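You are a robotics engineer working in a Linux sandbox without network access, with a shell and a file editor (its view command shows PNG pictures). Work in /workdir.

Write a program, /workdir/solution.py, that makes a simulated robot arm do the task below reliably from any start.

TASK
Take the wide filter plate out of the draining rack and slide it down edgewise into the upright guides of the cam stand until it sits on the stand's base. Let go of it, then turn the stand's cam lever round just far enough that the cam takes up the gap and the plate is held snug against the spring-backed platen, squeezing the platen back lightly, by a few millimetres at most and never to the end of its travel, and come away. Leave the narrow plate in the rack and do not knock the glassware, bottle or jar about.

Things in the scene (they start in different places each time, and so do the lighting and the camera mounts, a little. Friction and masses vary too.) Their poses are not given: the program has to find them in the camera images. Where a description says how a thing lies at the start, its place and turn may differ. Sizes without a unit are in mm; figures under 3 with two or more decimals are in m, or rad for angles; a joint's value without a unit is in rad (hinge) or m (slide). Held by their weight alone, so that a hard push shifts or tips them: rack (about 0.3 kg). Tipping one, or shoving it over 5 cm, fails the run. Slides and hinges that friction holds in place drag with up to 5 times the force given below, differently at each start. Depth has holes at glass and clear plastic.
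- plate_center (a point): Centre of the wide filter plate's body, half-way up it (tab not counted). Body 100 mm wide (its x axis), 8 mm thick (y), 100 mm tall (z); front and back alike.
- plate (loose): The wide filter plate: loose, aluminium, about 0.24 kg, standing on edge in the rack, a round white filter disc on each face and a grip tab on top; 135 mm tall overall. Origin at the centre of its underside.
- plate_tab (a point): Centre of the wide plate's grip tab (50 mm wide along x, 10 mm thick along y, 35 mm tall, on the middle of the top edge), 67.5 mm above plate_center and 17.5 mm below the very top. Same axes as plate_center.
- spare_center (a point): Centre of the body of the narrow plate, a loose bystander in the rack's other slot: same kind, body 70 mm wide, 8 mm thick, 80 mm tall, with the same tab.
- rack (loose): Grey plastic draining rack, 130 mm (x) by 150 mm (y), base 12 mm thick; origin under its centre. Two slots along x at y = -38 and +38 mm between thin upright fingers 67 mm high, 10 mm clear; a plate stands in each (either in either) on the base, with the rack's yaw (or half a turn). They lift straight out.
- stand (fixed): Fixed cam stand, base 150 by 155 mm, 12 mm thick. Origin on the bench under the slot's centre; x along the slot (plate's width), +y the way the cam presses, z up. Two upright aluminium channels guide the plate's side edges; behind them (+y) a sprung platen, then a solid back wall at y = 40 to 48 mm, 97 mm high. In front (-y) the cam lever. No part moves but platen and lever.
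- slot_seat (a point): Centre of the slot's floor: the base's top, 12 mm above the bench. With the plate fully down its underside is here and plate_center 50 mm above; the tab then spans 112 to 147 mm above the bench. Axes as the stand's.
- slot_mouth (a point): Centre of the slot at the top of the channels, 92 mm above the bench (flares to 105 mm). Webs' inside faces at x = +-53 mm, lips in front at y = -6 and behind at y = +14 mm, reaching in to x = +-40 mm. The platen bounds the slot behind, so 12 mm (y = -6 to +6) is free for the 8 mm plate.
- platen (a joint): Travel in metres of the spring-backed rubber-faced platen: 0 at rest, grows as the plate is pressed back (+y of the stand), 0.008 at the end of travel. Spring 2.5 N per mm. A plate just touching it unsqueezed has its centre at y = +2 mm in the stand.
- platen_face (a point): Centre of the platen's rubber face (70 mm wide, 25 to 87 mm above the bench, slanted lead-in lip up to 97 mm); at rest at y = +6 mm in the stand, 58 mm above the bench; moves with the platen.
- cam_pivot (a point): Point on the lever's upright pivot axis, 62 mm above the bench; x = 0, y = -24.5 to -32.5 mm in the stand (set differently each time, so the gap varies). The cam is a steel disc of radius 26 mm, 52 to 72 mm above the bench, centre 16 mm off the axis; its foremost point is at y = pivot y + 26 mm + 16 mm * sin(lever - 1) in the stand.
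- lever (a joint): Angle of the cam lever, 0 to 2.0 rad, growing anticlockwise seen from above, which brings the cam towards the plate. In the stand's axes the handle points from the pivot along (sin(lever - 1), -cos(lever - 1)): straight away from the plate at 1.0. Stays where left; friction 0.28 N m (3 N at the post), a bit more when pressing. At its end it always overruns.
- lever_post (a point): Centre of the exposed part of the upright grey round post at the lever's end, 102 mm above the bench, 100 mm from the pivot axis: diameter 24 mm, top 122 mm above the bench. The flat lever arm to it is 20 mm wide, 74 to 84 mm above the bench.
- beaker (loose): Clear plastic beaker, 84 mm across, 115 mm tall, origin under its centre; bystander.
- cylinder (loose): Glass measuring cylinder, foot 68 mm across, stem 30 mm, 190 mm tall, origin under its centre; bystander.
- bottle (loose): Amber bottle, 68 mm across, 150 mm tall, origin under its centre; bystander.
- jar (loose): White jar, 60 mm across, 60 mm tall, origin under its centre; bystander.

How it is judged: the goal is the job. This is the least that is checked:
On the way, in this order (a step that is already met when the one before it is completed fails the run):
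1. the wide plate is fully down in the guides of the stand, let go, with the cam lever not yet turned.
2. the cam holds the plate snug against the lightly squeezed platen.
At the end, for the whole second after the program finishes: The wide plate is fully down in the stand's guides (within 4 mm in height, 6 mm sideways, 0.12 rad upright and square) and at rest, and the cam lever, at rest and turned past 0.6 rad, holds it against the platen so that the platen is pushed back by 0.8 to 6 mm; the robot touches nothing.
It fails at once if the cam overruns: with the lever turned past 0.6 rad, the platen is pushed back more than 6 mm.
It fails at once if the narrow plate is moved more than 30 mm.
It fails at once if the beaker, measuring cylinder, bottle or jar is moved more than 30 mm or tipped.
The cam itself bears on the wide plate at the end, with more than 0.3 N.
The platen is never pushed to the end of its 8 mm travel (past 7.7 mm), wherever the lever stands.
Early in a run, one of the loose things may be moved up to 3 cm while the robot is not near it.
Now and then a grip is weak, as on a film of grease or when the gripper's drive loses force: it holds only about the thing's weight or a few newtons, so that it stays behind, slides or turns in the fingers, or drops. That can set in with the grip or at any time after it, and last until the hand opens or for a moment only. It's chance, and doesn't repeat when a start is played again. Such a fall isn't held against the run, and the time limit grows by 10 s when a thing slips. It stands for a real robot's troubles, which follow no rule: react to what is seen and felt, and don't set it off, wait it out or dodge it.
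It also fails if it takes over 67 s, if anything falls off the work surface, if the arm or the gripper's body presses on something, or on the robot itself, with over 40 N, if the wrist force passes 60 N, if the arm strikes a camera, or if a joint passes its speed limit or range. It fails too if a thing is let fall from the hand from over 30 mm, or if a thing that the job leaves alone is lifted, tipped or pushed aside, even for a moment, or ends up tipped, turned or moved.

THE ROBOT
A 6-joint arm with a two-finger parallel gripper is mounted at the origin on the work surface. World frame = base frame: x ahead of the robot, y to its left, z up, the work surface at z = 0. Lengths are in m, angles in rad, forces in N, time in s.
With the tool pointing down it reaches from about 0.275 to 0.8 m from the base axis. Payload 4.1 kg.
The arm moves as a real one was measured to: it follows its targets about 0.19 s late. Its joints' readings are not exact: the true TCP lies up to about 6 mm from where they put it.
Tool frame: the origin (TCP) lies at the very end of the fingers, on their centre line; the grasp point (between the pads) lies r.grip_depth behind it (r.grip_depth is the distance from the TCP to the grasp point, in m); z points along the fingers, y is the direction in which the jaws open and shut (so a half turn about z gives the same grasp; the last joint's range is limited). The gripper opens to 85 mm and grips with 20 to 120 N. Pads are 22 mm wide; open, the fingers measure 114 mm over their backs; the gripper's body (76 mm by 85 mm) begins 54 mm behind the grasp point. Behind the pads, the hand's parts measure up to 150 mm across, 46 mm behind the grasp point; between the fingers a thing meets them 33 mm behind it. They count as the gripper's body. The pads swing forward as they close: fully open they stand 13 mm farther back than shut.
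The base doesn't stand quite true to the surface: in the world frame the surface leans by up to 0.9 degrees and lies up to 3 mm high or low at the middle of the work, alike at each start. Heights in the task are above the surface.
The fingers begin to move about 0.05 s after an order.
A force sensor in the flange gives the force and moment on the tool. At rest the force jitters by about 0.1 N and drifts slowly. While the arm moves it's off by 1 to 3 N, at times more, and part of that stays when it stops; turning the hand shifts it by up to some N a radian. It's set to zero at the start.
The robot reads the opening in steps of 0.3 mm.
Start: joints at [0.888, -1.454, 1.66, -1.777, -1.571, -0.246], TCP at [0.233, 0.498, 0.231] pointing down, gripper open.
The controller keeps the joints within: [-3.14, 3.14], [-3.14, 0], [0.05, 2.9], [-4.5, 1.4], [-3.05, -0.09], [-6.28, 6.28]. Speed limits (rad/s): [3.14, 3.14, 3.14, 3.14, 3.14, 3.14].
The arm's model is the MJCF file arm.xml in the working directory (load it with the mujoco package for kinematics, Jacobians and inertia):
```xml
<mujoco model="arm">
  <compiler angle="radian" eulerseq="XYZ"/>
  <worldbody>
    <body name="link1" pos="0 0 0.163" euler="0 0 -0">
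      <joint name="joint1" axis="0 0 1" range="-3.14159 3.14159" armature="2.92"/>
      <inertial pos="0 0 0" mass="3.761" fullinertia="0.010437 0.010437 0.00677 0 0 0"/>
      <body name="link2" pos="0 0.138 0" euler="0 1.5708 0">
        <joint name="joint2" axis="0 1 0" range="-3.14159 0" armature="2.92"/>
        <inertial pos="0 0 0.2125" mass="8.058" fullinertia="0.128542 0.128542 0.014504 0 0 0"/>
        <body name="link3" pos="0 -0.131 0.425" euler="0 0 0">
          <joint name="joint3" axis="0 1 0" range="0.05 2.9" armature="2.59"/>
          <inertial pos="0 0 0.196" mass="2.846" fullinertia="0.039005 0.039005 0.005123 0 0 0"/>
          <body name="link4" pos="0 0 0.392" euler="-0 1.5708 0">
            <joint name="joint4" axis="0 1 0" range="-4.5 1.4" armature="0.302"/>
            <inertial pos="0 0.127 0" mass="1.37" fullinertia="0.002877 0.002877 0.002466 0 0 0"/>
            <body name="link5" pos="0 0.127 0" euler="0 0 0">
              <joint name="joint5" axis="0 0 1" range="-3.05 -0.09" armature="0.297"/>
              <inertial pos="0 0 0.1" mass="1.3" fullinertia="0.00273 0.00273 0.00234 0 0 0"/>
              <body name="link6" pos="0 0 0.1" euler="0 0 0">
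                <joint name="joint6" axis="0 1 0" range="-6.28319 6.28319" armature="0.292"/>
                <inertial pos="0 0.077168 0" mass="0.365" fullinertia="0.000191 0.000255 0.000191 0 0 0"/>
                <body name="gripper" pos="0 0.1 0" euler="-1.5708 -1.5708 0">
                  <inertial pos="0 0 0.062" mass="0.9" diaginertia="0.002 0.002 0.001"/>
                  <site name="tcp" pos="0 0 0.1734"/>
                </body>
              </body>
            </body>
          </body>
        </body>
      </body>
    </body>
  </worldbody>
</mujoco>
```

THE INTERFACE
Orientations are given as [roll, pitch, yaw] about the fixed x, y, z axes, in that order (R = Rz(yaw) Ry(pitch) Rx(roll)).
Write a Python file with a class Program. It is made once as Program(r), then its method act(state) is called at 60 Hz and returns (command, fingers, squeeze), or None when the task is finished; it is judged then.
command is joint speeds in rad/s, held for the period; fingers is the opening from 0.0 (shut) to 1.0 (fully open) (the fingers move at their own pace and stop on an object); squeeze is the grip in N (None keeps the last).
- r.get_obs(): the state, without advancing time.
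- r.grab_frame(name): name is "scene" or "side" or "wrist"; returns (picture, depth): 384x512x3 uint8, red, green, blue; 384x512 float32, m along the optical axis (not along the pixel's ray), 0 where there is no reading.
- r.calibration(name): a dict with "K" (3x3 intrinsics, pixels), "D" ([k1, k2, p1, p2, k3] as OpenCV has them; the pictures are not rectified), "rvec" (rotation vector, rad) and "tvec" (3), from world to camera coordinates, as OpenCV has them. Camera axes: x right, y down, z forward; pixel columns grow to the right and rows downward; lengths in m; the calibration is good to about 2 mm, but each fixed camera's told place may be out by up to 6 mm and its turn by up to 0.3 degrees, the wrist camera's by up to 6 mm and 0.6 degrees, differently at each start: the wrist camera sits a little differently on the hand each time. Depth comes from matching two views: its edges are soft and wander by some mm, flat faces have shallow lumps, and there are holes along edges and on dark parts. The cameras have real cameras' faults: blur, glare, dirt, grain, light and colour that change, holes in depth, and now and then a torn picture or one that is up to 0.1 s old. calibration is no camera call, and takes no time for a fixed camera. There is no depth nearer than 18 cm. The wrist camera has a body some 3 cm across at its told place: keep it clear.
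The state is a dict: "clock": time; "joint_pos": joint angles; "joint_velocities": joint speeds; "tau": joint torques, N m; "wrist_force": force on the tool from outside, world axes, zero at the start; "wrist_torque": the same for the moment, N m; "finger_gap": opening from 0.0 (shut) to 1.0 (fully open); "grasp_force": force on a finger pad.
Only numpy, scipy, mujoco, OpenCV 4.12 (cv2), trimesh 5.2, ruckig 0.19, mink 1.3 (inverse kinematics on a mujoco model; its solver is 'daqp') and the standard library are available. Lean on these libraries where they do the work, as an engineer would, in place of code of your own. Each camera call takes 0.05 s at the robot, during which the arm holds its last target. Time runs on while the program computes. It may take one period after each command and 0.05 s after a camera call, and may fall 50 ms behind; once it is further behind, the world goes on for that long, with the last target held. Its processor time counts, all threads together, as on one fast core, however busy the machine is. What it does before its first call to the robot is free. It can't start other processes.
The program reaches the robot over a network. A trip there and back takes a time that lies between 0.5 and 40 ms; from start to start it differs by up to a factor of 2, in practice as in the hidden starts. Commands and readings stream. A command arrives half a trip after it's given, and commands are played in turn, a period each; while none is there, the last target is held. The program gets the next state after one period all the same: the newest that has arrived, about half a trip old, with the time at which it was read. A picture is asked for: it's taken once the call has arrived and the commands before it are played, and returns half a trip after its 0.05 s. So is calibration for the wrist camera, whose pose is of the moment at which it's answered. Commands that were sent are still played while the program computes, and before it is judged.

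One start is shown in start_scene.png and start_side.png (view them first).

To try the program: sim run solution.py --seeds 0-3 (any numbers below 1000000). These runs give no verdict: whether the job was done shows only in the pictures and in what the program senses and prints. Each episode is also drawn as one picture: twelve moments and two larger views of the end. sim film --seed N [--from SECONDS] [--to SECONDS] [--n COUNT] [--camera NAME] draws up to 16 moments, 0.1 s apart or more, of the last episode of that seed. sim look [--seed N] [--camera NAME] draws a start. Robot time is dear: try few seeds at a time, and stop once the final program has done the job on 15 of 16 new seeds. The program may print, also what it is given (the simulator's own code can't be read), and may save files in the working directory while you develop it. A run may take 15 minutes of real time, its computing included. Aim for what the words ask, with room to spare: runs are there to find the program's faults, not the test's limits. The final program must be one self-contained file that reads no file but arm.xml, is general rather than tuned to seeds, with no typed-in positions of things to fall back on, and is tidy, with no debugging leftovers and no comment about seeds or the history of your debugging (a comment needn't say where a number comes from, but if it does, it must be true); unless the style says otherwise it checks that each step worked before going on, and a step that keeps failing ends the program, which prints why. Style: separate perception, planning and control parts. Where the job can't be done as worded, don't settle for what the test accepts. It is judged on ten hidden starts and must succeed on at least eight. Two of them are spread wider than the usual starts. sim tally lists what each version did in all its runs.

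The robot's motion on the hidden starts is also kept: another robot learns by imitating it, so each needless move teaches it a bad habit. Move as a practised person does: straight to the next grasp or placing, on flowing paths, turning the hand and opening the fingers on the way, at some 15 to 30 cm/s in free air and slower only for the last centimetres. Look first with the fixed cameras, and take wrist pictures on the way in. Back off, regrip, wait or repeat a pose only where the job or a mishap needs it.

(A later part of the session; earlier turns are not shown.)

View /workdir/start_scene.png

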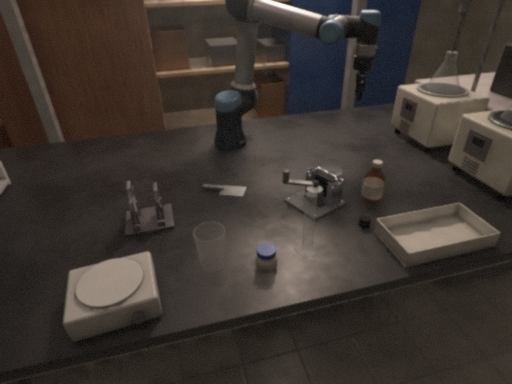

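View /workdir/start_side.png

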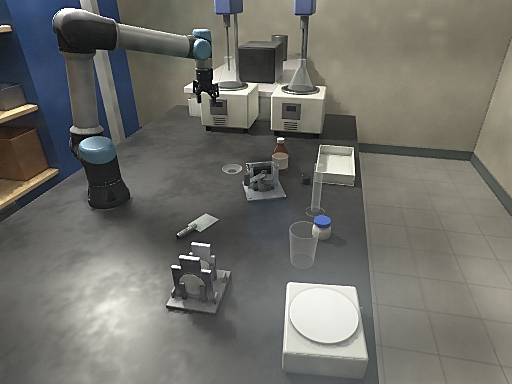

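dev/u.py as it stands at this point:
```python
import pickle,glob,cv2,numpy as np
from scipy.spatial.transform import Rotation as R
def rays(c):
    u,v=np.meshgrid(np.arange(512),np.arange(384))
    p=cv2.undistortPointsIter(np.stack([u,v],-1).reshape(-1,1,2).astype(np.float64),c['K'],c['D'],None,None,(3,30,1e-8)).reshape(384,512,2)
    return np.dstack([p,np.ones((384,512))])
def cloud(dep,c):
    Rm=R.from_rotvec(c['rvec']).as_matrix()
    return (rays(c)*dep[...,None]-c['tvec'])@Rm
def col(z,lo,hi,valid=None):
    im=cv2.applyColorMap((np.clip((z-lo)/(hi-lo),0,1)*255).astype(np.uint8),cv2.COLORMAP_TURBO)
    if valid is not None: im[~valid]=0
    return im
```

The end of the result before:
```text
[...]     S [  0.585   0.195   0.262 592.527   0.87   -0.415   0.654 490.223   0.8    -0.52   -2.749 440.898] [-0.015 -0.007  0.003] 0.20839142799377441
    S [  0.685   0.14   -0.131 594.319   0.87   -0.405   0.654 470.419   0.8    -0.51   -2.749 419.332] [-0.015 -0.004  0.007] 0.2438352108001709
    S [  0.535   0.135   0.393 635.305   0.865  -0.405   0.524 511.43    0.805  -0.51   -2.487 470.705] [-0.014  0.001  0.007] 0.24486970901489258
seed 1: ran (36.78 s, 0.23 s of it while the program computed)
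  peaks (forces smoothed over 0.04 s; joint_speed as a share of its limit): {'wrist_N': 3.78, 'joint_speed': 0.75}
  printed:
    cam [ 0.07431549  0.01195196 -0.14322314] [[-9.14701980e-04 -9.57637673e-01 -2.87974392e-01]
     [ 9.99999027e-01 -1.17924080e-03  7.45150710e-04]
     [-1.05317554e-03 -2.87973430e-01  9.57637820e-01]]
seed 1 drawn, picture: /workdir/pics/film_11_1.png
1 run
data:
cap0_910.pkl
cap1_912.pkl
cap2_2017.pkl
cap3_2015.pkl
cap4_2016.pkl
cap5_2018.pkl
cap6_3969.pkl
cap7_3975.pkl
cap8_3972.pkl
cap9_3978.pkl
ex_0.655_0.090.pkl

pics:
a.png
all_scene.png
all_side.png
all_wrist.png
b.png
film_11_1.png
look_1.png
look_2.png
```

```bash
cd /workdir; cat > dev/v3.py <<'E'
from u import *
import sys
d=pickle.load(open(sys.argv[1],'rb'))
V=d['views'];print([v[0] for v in V])
def grid(ims,n): 
    ims=ims+[ims[0]*0]*(-len(ims)%n);return np.vstack([np.hstack(ims[i:i+n]) for i in range(0,len(ims),n)])
cv2.imwrite('pics/a.png',grid([v[1][0][...,::-1] for v in V],4))
cv2.imwrite('pics/b.png',grid([col(cloud(v[1][1],v[2])[...,2],-.02,.16,v[1][1]>0) for v in V],4))
E
python dev/v3.py data/ex_0.655_0.090.pkl
```

View /workdir/pics/a.png

View /workdir/pics/b.png

View /workdir/pics/film_11_1.png

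```text
['start', 'stand0', 'stand1', 'stand2', 'stand3', 'stand4', 'stand5', 'stand6', 'stand7', 'stand8', 'stand9', 'rack0', 'rack1', 'rack2', 'rack3', 'rack4', 'rack5', 'grip', 'lift', 'over', 'over2']
```

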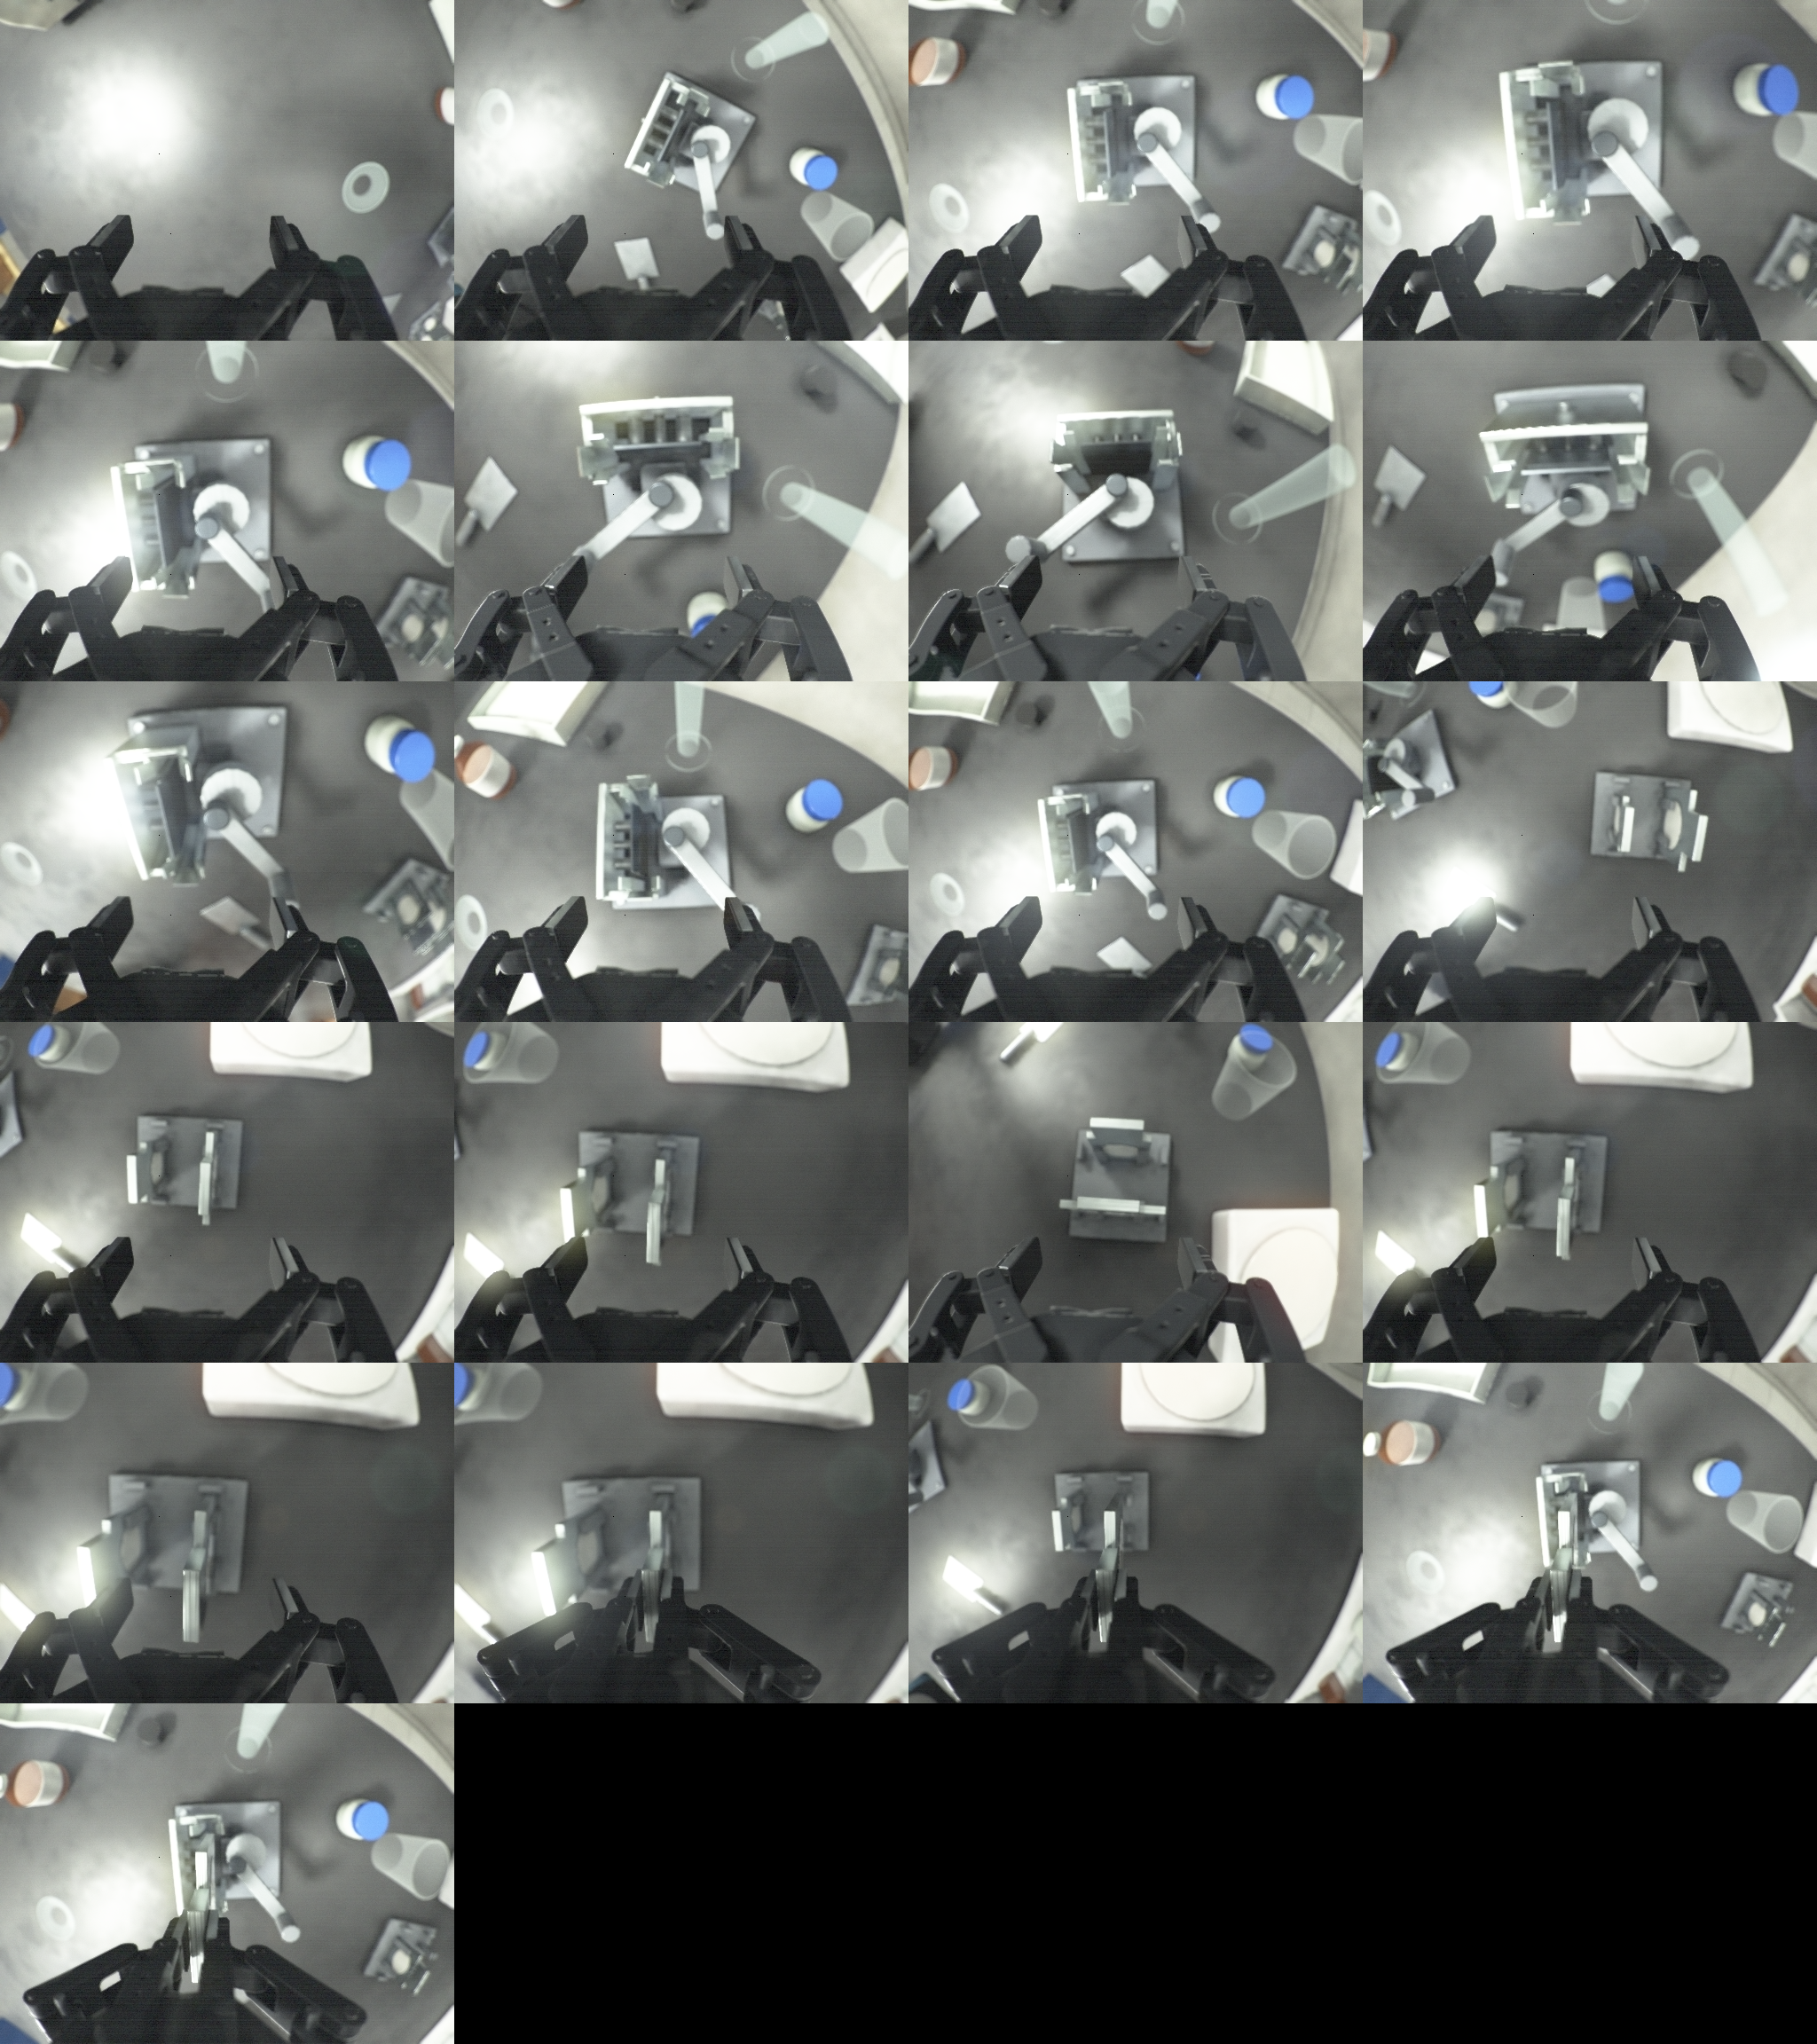

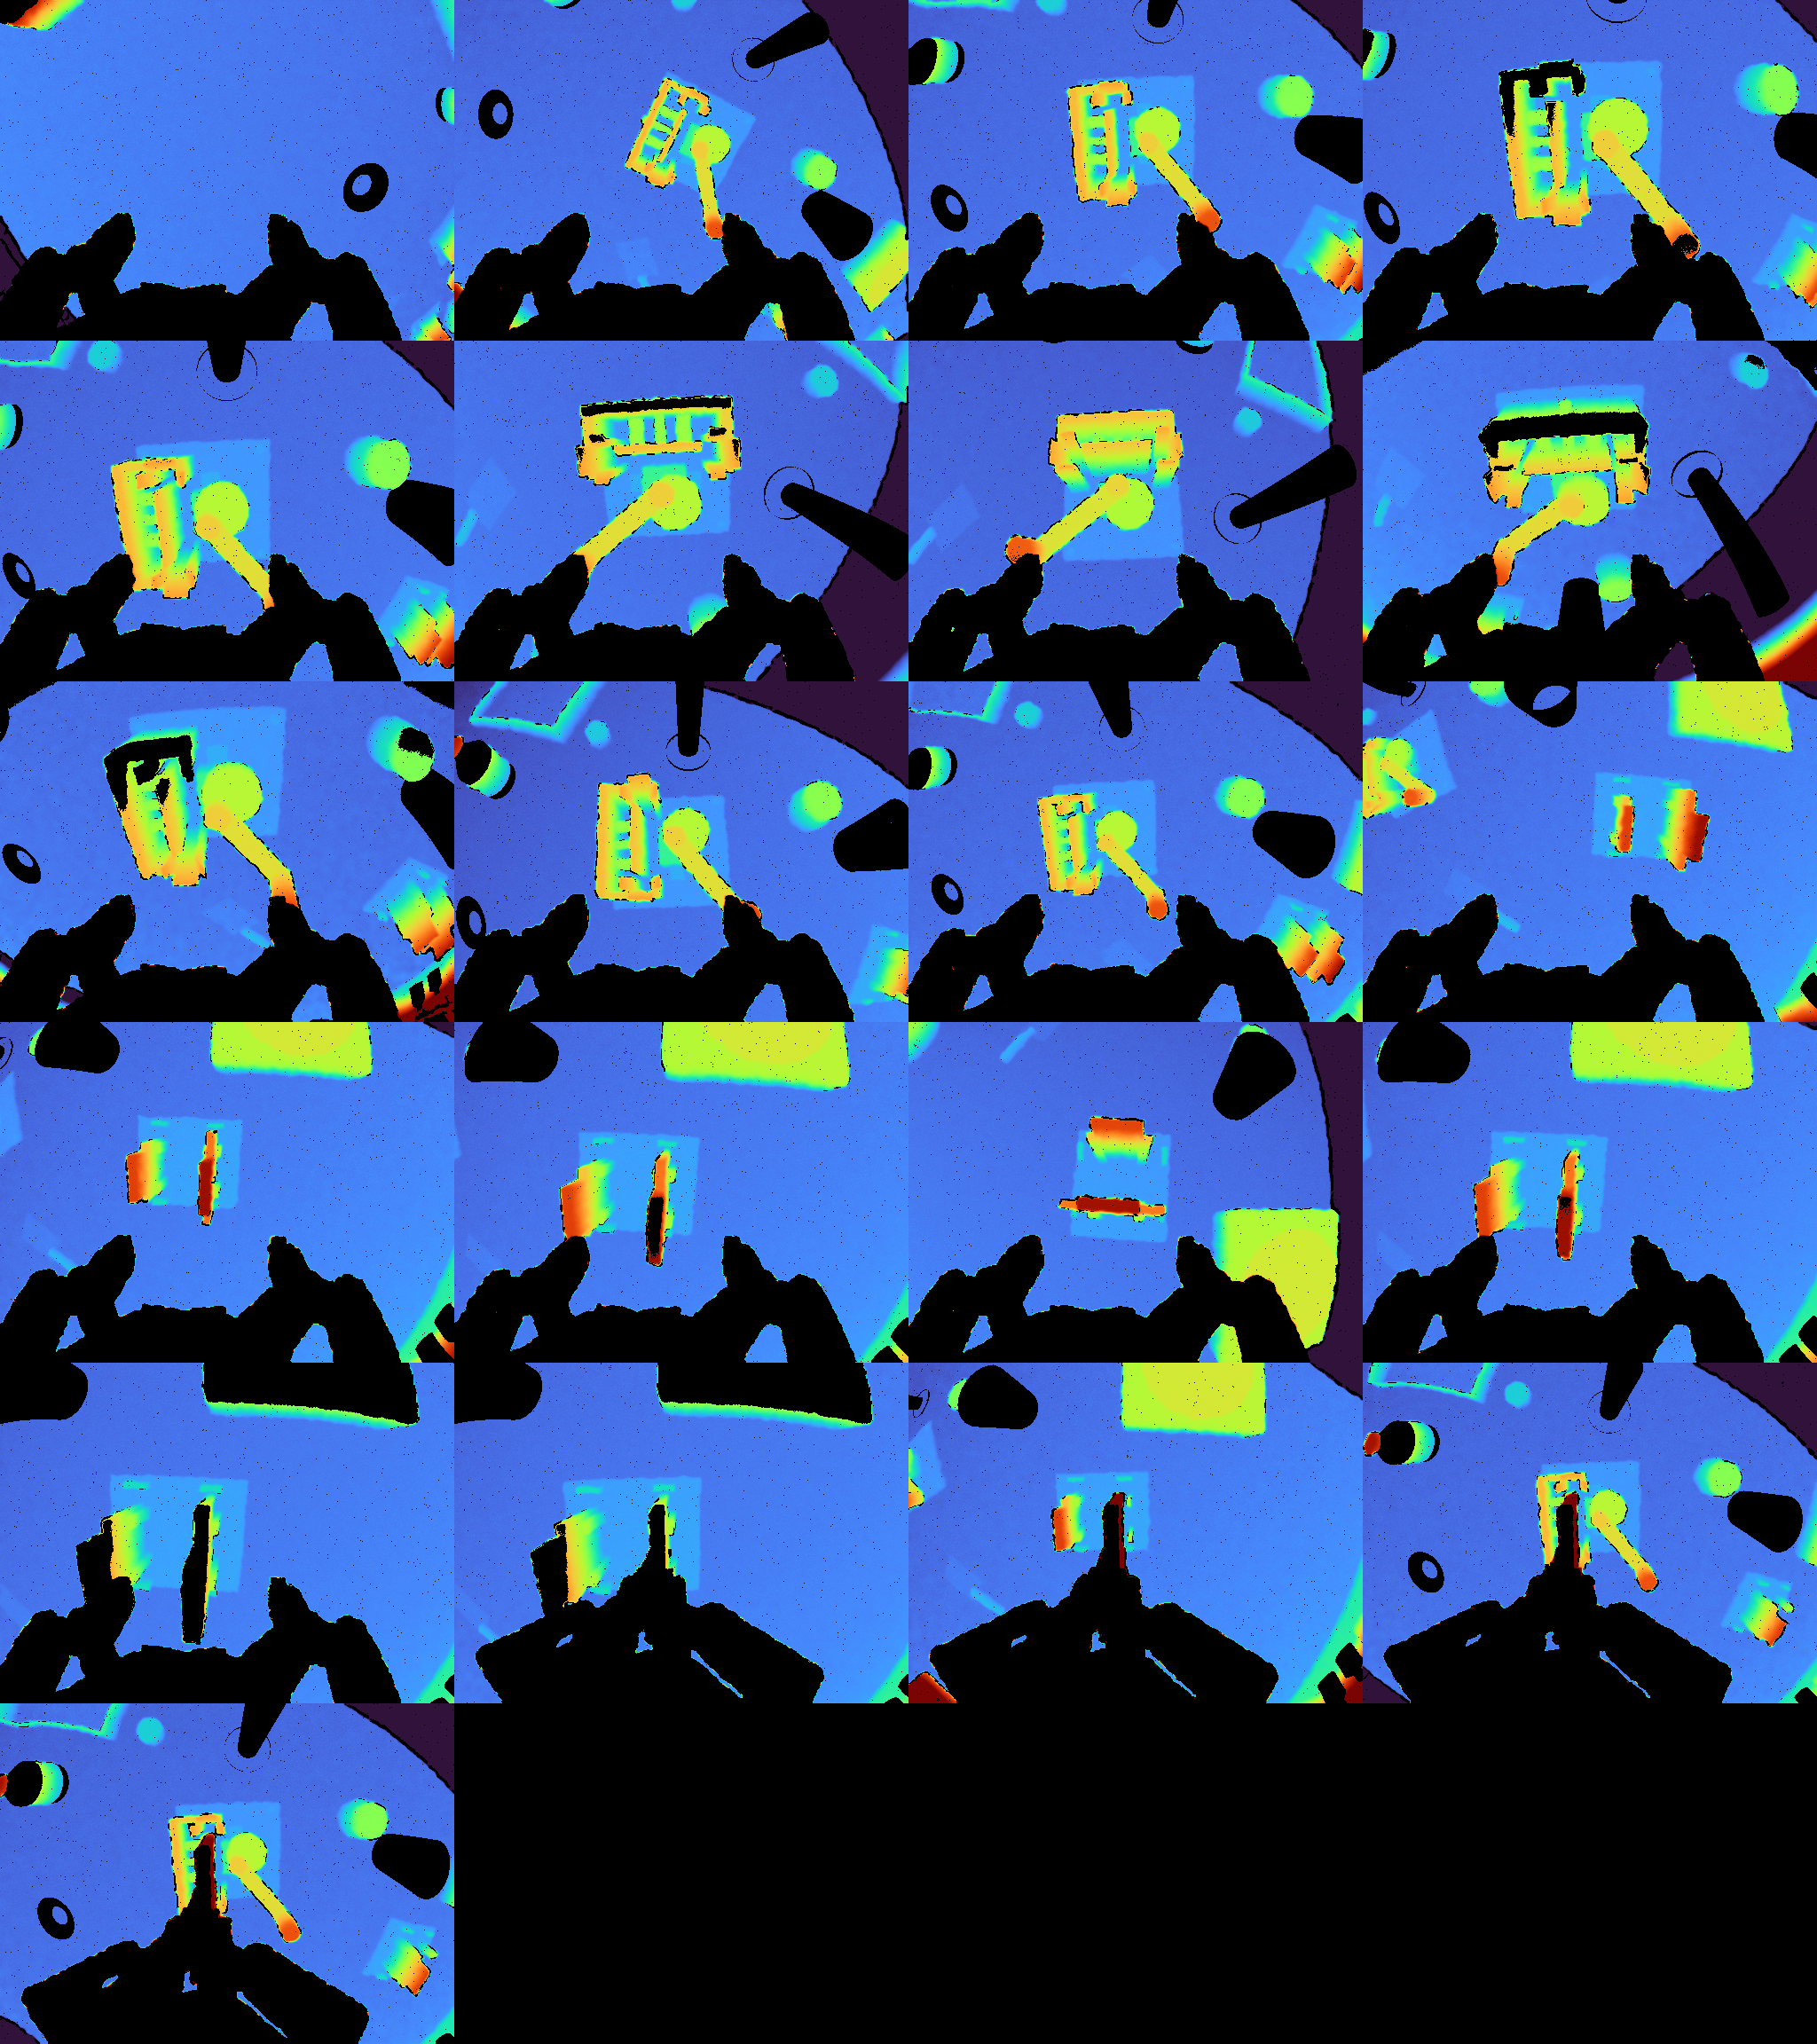

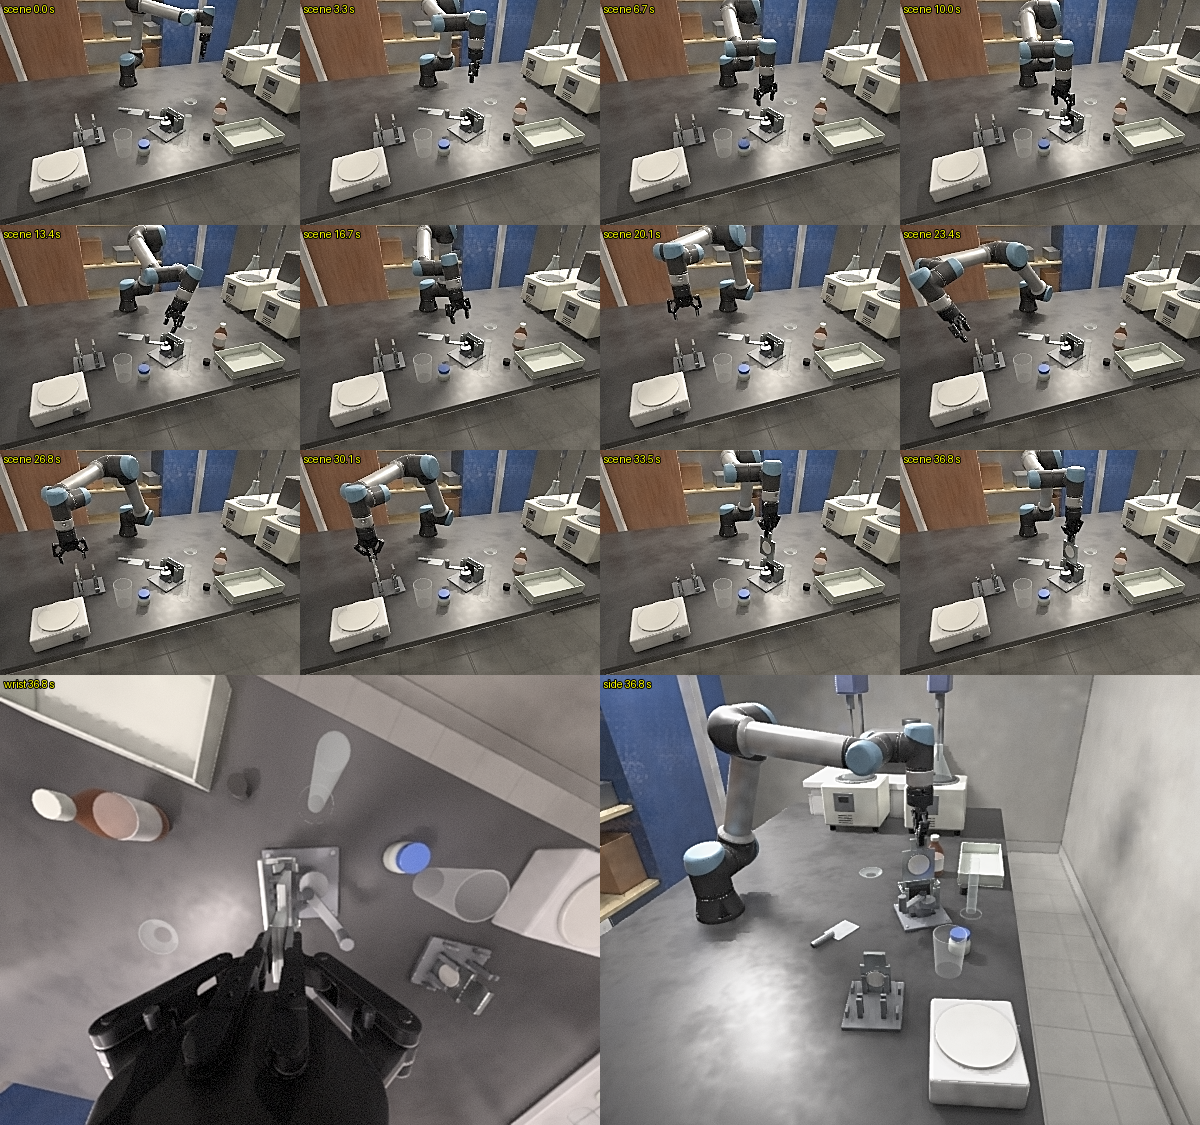

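```bash
cd /workdir; cat > dev/v4.py <<'E'
from u import *
d=pickle.load(open('data/ex_0.655_0.090.pkl','rb'))
V={v[0]:v for v in d['views']}
def crop(n,u,v): return cv2.resize(V[n][1][0][v:v+220,u:u+240,::-1],None,fx=4,fy=4,interpolation=cv2.INTER_CUBIC)
cv2.imwrite('pics/a.png',np.vstack([np.hstack([crop('stand2',140,55),crop('stand4',110,40)]),np.hstack([crop('stand5',90,50),crop('stand6',110,35)])]))
L=d['log'];t=np.array([l[0]['clock'] for l in L]);q=np.array([l[0]['joint_pos'] for l in L]);qc=np.array([l[1] for l in L]);F=np.array([l[0]['wrist_force'] for l in L]);M=np.array([l[0]['wrist_torque'] for l in L])
np.set_printoptions(precision=4,suppress=True,linewidth=200)
for v in d['views']:
    i=np.searchsorted(t,v[3]['clock']-.2);print(v[0],round(v[3]['clock'],3),(v[3]['joint_pos']-qc[min(i,len(t)-1)])*1e3,v[3]['wrist_force'].round(2),v[3]['wrist_torque'].round(3),round(v[3]['finger_gap']*85,1),round(v[3]['grasp_force'],1))
i=np.searchsorted(t,V['rack5'][3]['clock'])
for j in range(i-3,i+60,2): print(round(t[j],3),L[j][2],round(L[j][0]['finger_gap']*85,1),round(L[j][0]['grasp_force'],1),F[j].round(2))
print(np.diff(t)[:200].round(3))
# lag model
from scipy.optimize import least_squares
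from scipy.signal import lsim
tt=np.arange(0,t[-1],.002)
for j in range(6):
    u=np.interp(tt,t,qc[:,j])-qc[0,j]
    def f(p):
        y=lsim(([1],[p[1]*p[2],p[1]+p[2],1]),u,tt)[1];return (np.interp(t-p[0],tt,y)+qc[0,j]-q[:,j])
    s=least_squares(f,[.05,.1,.03],diff_step=1e-2);print(j,s.x,np.std(s.fun),abs(s.fun).max())
E
python dev/v4.py
```

View /workdir/pics/a.png

```text
start 1.0 [ 0.012 -0.012  0.     0.012  0.     0.   ] [-0.03 -0.02  0.25] [ 0.005 -0.001  0.008] 85.0 0.0
stand0 4.483 [ 0.0077 -0.0078  0.0236  0.0088  0.0063 -0.0008] [-1.24  0.26 -0.2 ] [-0.013  0.015  0.017] 85.0 0.0
stand1 5.608 [-0.0041 -0.0007 -0.0633  0.114  -0.0069 -0.4047] [-2.76 -0.6   0.71] [-0.019  0.    -0.005] 85.0 0.0
stand2 6.733 [-0.009  -0.0208 -0.0802  0.1389 -0.0069 -0.0016] [-2.45 -0.52  0.56] [-0.01   0.003 -0.005] 85.0 0.0
stand3 7.858 [-0.0068 -0.0605  0.1368 -0.0504 -0.0069  0.0006] [-2.77 -0.56 -0.02] [-0.02   0.006  0.002] 85.0 0.0
stand4 10.042 [ 0.0128  0.0036  0.0049  0.016  -0.0018  0.1082] [1.42 3.2  0.16] [-0.002 -0.004 -0.03 ] 85.0 0.0
stand5 11.167 [ 0.0862 -0.1289  0.2783 -0.3998 -0.2625  0.2167] [ 2.39  2.15 -1.52] [-0.768 -0.294 -0.029] 85.0 0.0
stand6 12.675 [-0.089   0.0134 -0.0762  0.1442  0.2268 -0.0984] [1.41 3.9  0.97] [ 0.632  0.219 -0.027] 85.0 0.0
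stand7 14.858 [ 0.0038 -0.0139  0.0191 -0.0326 -0.0322 -0.0887] [-1.06  0.42  0.29] [ 0.244 -0.582  0.003] 85.0 0.0
stand8 16.317 [ 0.0742  0.1009 -0.2067  0.3393 -0.1596  0.042 ] [-3.32 -0.9  -0.95] [-0.279  0.659 -0.014] 85.0 0.0
stand9 17.442 [-0.09   -0.258   0.6203 -0.6484  0.1852 -0.0706] [-2.74 -0.54 -0.4 ] [-0.019  0.02  -0.008] 85.0 0.0
rack0 19.575 [ 0.0375 -0.0074 -0.0067  0.0153  0.0056  0.0135] [-3.   0.  -0.1] [-0.023  0.018 -0.008] 85.0 0.0
rack1 20.9 [ 0.0458 -0.0791  0.1004 -0.0085 -0.006   0.0578] [-3.65 -0.72  0.31] [-0.026  0.016 -0.013] 85.0 0.0
rack2 22.025 [-0.0128 -0.0285 -0.0385  0.0919  0.006  -0.0248] [-3.95 -0.31  0.57] [-0.028  0.019 -0.015] 85.0 0.0
rack3 24.242 [-0.0016 -0.0183  0.0649 -0.0506  0.0053  0.0936] [ 1.38  1.16 -1.16] [-0.676 -0.075 -0.012] 85.0 0.0
rack4 26.467 [-0.0128  0.0148 -0.0012  0.0113  0.03   -0.1208] [-3.55 -0.86 -0.33] [-0.025  0.026 -0.031] 85.0 0.0
rack5 27.592 [-0.0008 -0.0217 -0.0614  0.108   0.006  -0.0128] [-3.59 -0.39  0.14] [-0.028  0.019 -0.018] 85.0 0.0
grip 29.217 [-0.0368 -0.0697 -0.0854 -0.192  -0.138  -0.0248] [-3.05 -1.02  0.84] [-0.268 -0.008  0.005] 9.1 40.4
lift 31.333 [ 0.0112  0.2771  0.2292  0.1667  0.006  -0.0128] [-3.44 -0.42 -3.18] [-0.034  0.022 -0.022] 9.1 40.0
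over 34.292 [-0.0193  0.2552  0.1943  0.2125  0.005  -0.0119] [-2.55 -1.18 -2.29] [-0.02  -0.006 -0.019] 9.1 40.0
over2 35.417 [ 0.0167  0.2674  0.1702  0.2604 -0.007   0.0001] [-2.92 -0.39 -1.53] [-0.019 -0.012 -0.002] 9.1 40.0
27.433 1.0 85.0 0.0 [-3.69 -0.24  0.19]
27.467 0.0 85.0 0.0 [-3.79 -0.29  0.17]
27.625 0.0 85.0 0.0 [-3.63 -0.35  0.3 ]
27.658 0.0 85.0 0.0 [-3.81 -0.49  0.05]
27.692 0.0 83.8 0.0 [-3.66 -0.22  0.25]
27.725 0.0 79.4 0.0 [-3.67 -0.15  0.12]
27.758 0.0 75.0 0.0 [-3.76 -0.46  0.33]
27.792 0.0 70.6 0.0 [-3.51 -0.26  0.35]
27.825 0.0 65.9 0.0 [-3.74 -0.21  0.52]
27.858 0.0 61.3 0.0 [-3.62 -0.35  0.32]
27.892 0.0 56.3 0.0 [-3.69 -0.23  0.4 ]
27.925 0.0 51.3 0.0 [-3.55 -0.31  0.49]
27.958 0.0 46.3 0.0 [-3.62 -0.18  0.47]
27.992 0.0 41.3 0.0 [-3.56 -0.19  0.34]
28.025 0.0 35.9 0.0 [-3.62 -0.21  0.13]
28.058 0.0 30.6 0.0 [-3.54 -0.15  0.33]
28.092 0.0 25.3 0.0 [-3.75 -0.27  0.37]
28.125 0.0 20.0 0.0 [-3.66 -0.39  0.18]
28.158 0.0 14.7 0.0 [-3.32 -0.38  0.33]
28.192 0.0 10.0 31.2 [-3.31  8.08  9.35]
28.225 0.0 9.1 40.0 [-3.03  0.23 -1.33]
28.258 0.0 9.1 40.4 [-3.41 -1.5   1.09]
28.292 0.0 9.1 40.4 [-2.94 -1.22  0.9 ]
28.325 0.0 9.1 40.4 [-3.   -1.1   0.73]
28.358 0.0 9.1 40.4 [-3.03 -0.9   0.69]
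28.392 0.0 9.1 40.5 [-3.   -1.11  0.83]
28.425 0.0 9.1 40.4 [-3.32 -1.18  0.72]
28.458 0.0 9.1 40.4 [-3.08 -1.05  0.64]
28.492 0.0 9.1 40.4 [-3.13 -1.19  0.79]
28.525 0.0 9.1 40.4 [-3.09 -0.93  0.75]
28.558 0.0 9.1 40.4 [-2.97 -1.13  0.64]
28.592 0.0 9.1 40.4 [-3.06 -1.05  0.86]
[0.392 0.017 0.017 0.017 0.017 0.017 0.017 0.017 0.017 0.017 0.017 0.017 0.017 0.017 0.017 0.017 0.017 0.017 0.017 0.017 0.017 0.017 0.017 0.017 0.017 0.017 0.017 0.017 0.017 0.017 0.142 0.017 0.017
 0.017 0.017 0.017 0.017 0.017 0.017 0.017 0.017 0.017 0.017 0.017 0.017 0.017 0.017 0.017 0.017 0.017 0.017 0.017 0.017 0.017 0.017 0.017 0.017 0.017 0.017 0.017 0.017 0.017 0.017 0.017 0.017 0.017
 0.017 0.017 0.017 0.017 0.017 0.017 0.017 0.017 0.017 0.017 0.017 0.017 0.017 0.017 0.017 0.017 0.017 0.017 0.017 0.017 0.017 0.017 0.017 0.017 0.017 0.017 0.017 0.017 0.017 0.017 0.017 0.017 0.017
 0.017 0.017 0.017 0.017 0.017 0.017 0.017 0.017 0.017 0.017 0.017 0.017 0.017 0.017 0.017 0.017 0.017 0.017 0.017 0.017 0.017 0.017 0.017 0.017 0.017 0.017 0.017 0.017 0.017 0.017 0.017 0.017 0.017
 0.017 0.017 0.017 0.017 0.017 0.017 0.017 0.017 0.017 0.017 0.017 0.017 0.017 0.017 0.017 0.017 0.017 0.017 0.017 0.017 0.017 0.017 0.017 0.017 0.017 0.017 0.017 0.017 0.017 0.017 0.017 0.017 0.017
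 0.017 0.017 0.017 0.017 0.017 0.017 0.017 0.017 0.017 0.017 0.017 0.017 0.017 0.017 0.017 0.017 0.017 0.017 0.017 0.017 0.017 0.017 0.017 0.017 0.017 0.017 0.017 0.017 0.017 0.017 0.017 0.017 0.017
 0.017 0.017]
0 [0.0881 0.0491 0.0932] 9.035732250729567e-05 0.0005076967204091509
1 [0.0864 0.0943 0.0498] 0.00014395772708566615 0.0005719077842034626
2 [0.0855 0.0979 0.047 ] 0.0001138447499745652 0.0005619737745115039
3 [0.0806 0.098  0.0519] 0.00011076407627157758 0.0006837776712611543
4 [0.0807 0.0983 0.0514] 5.4612795730144575e-05 0.0005339537779904813
5 [0.0812 0.0982 0.051 ] 4.044789981188023e-05 0.00040707596195554974
scipy/signal/_ltisys.py:1970: RuntimeWarning: overflow encountered in matmul
  xout[i] = xout[i-1] @ Ad + U[i-1] @ Bd0 + U[i] @ Bd1
scipy/signal/_ltisys.py:1972: RuntimeWarning: overflow encountered in matmul
  yout = squeeze(xout @ C.T) + squeeze(U @ D.T)
scipy/signal/_ltisys.py:1972: RuntimeWarning: invalid value encountered in matmul
  yout = squeeze(xout @ C.T) + squeeze(U @ D.T)
```

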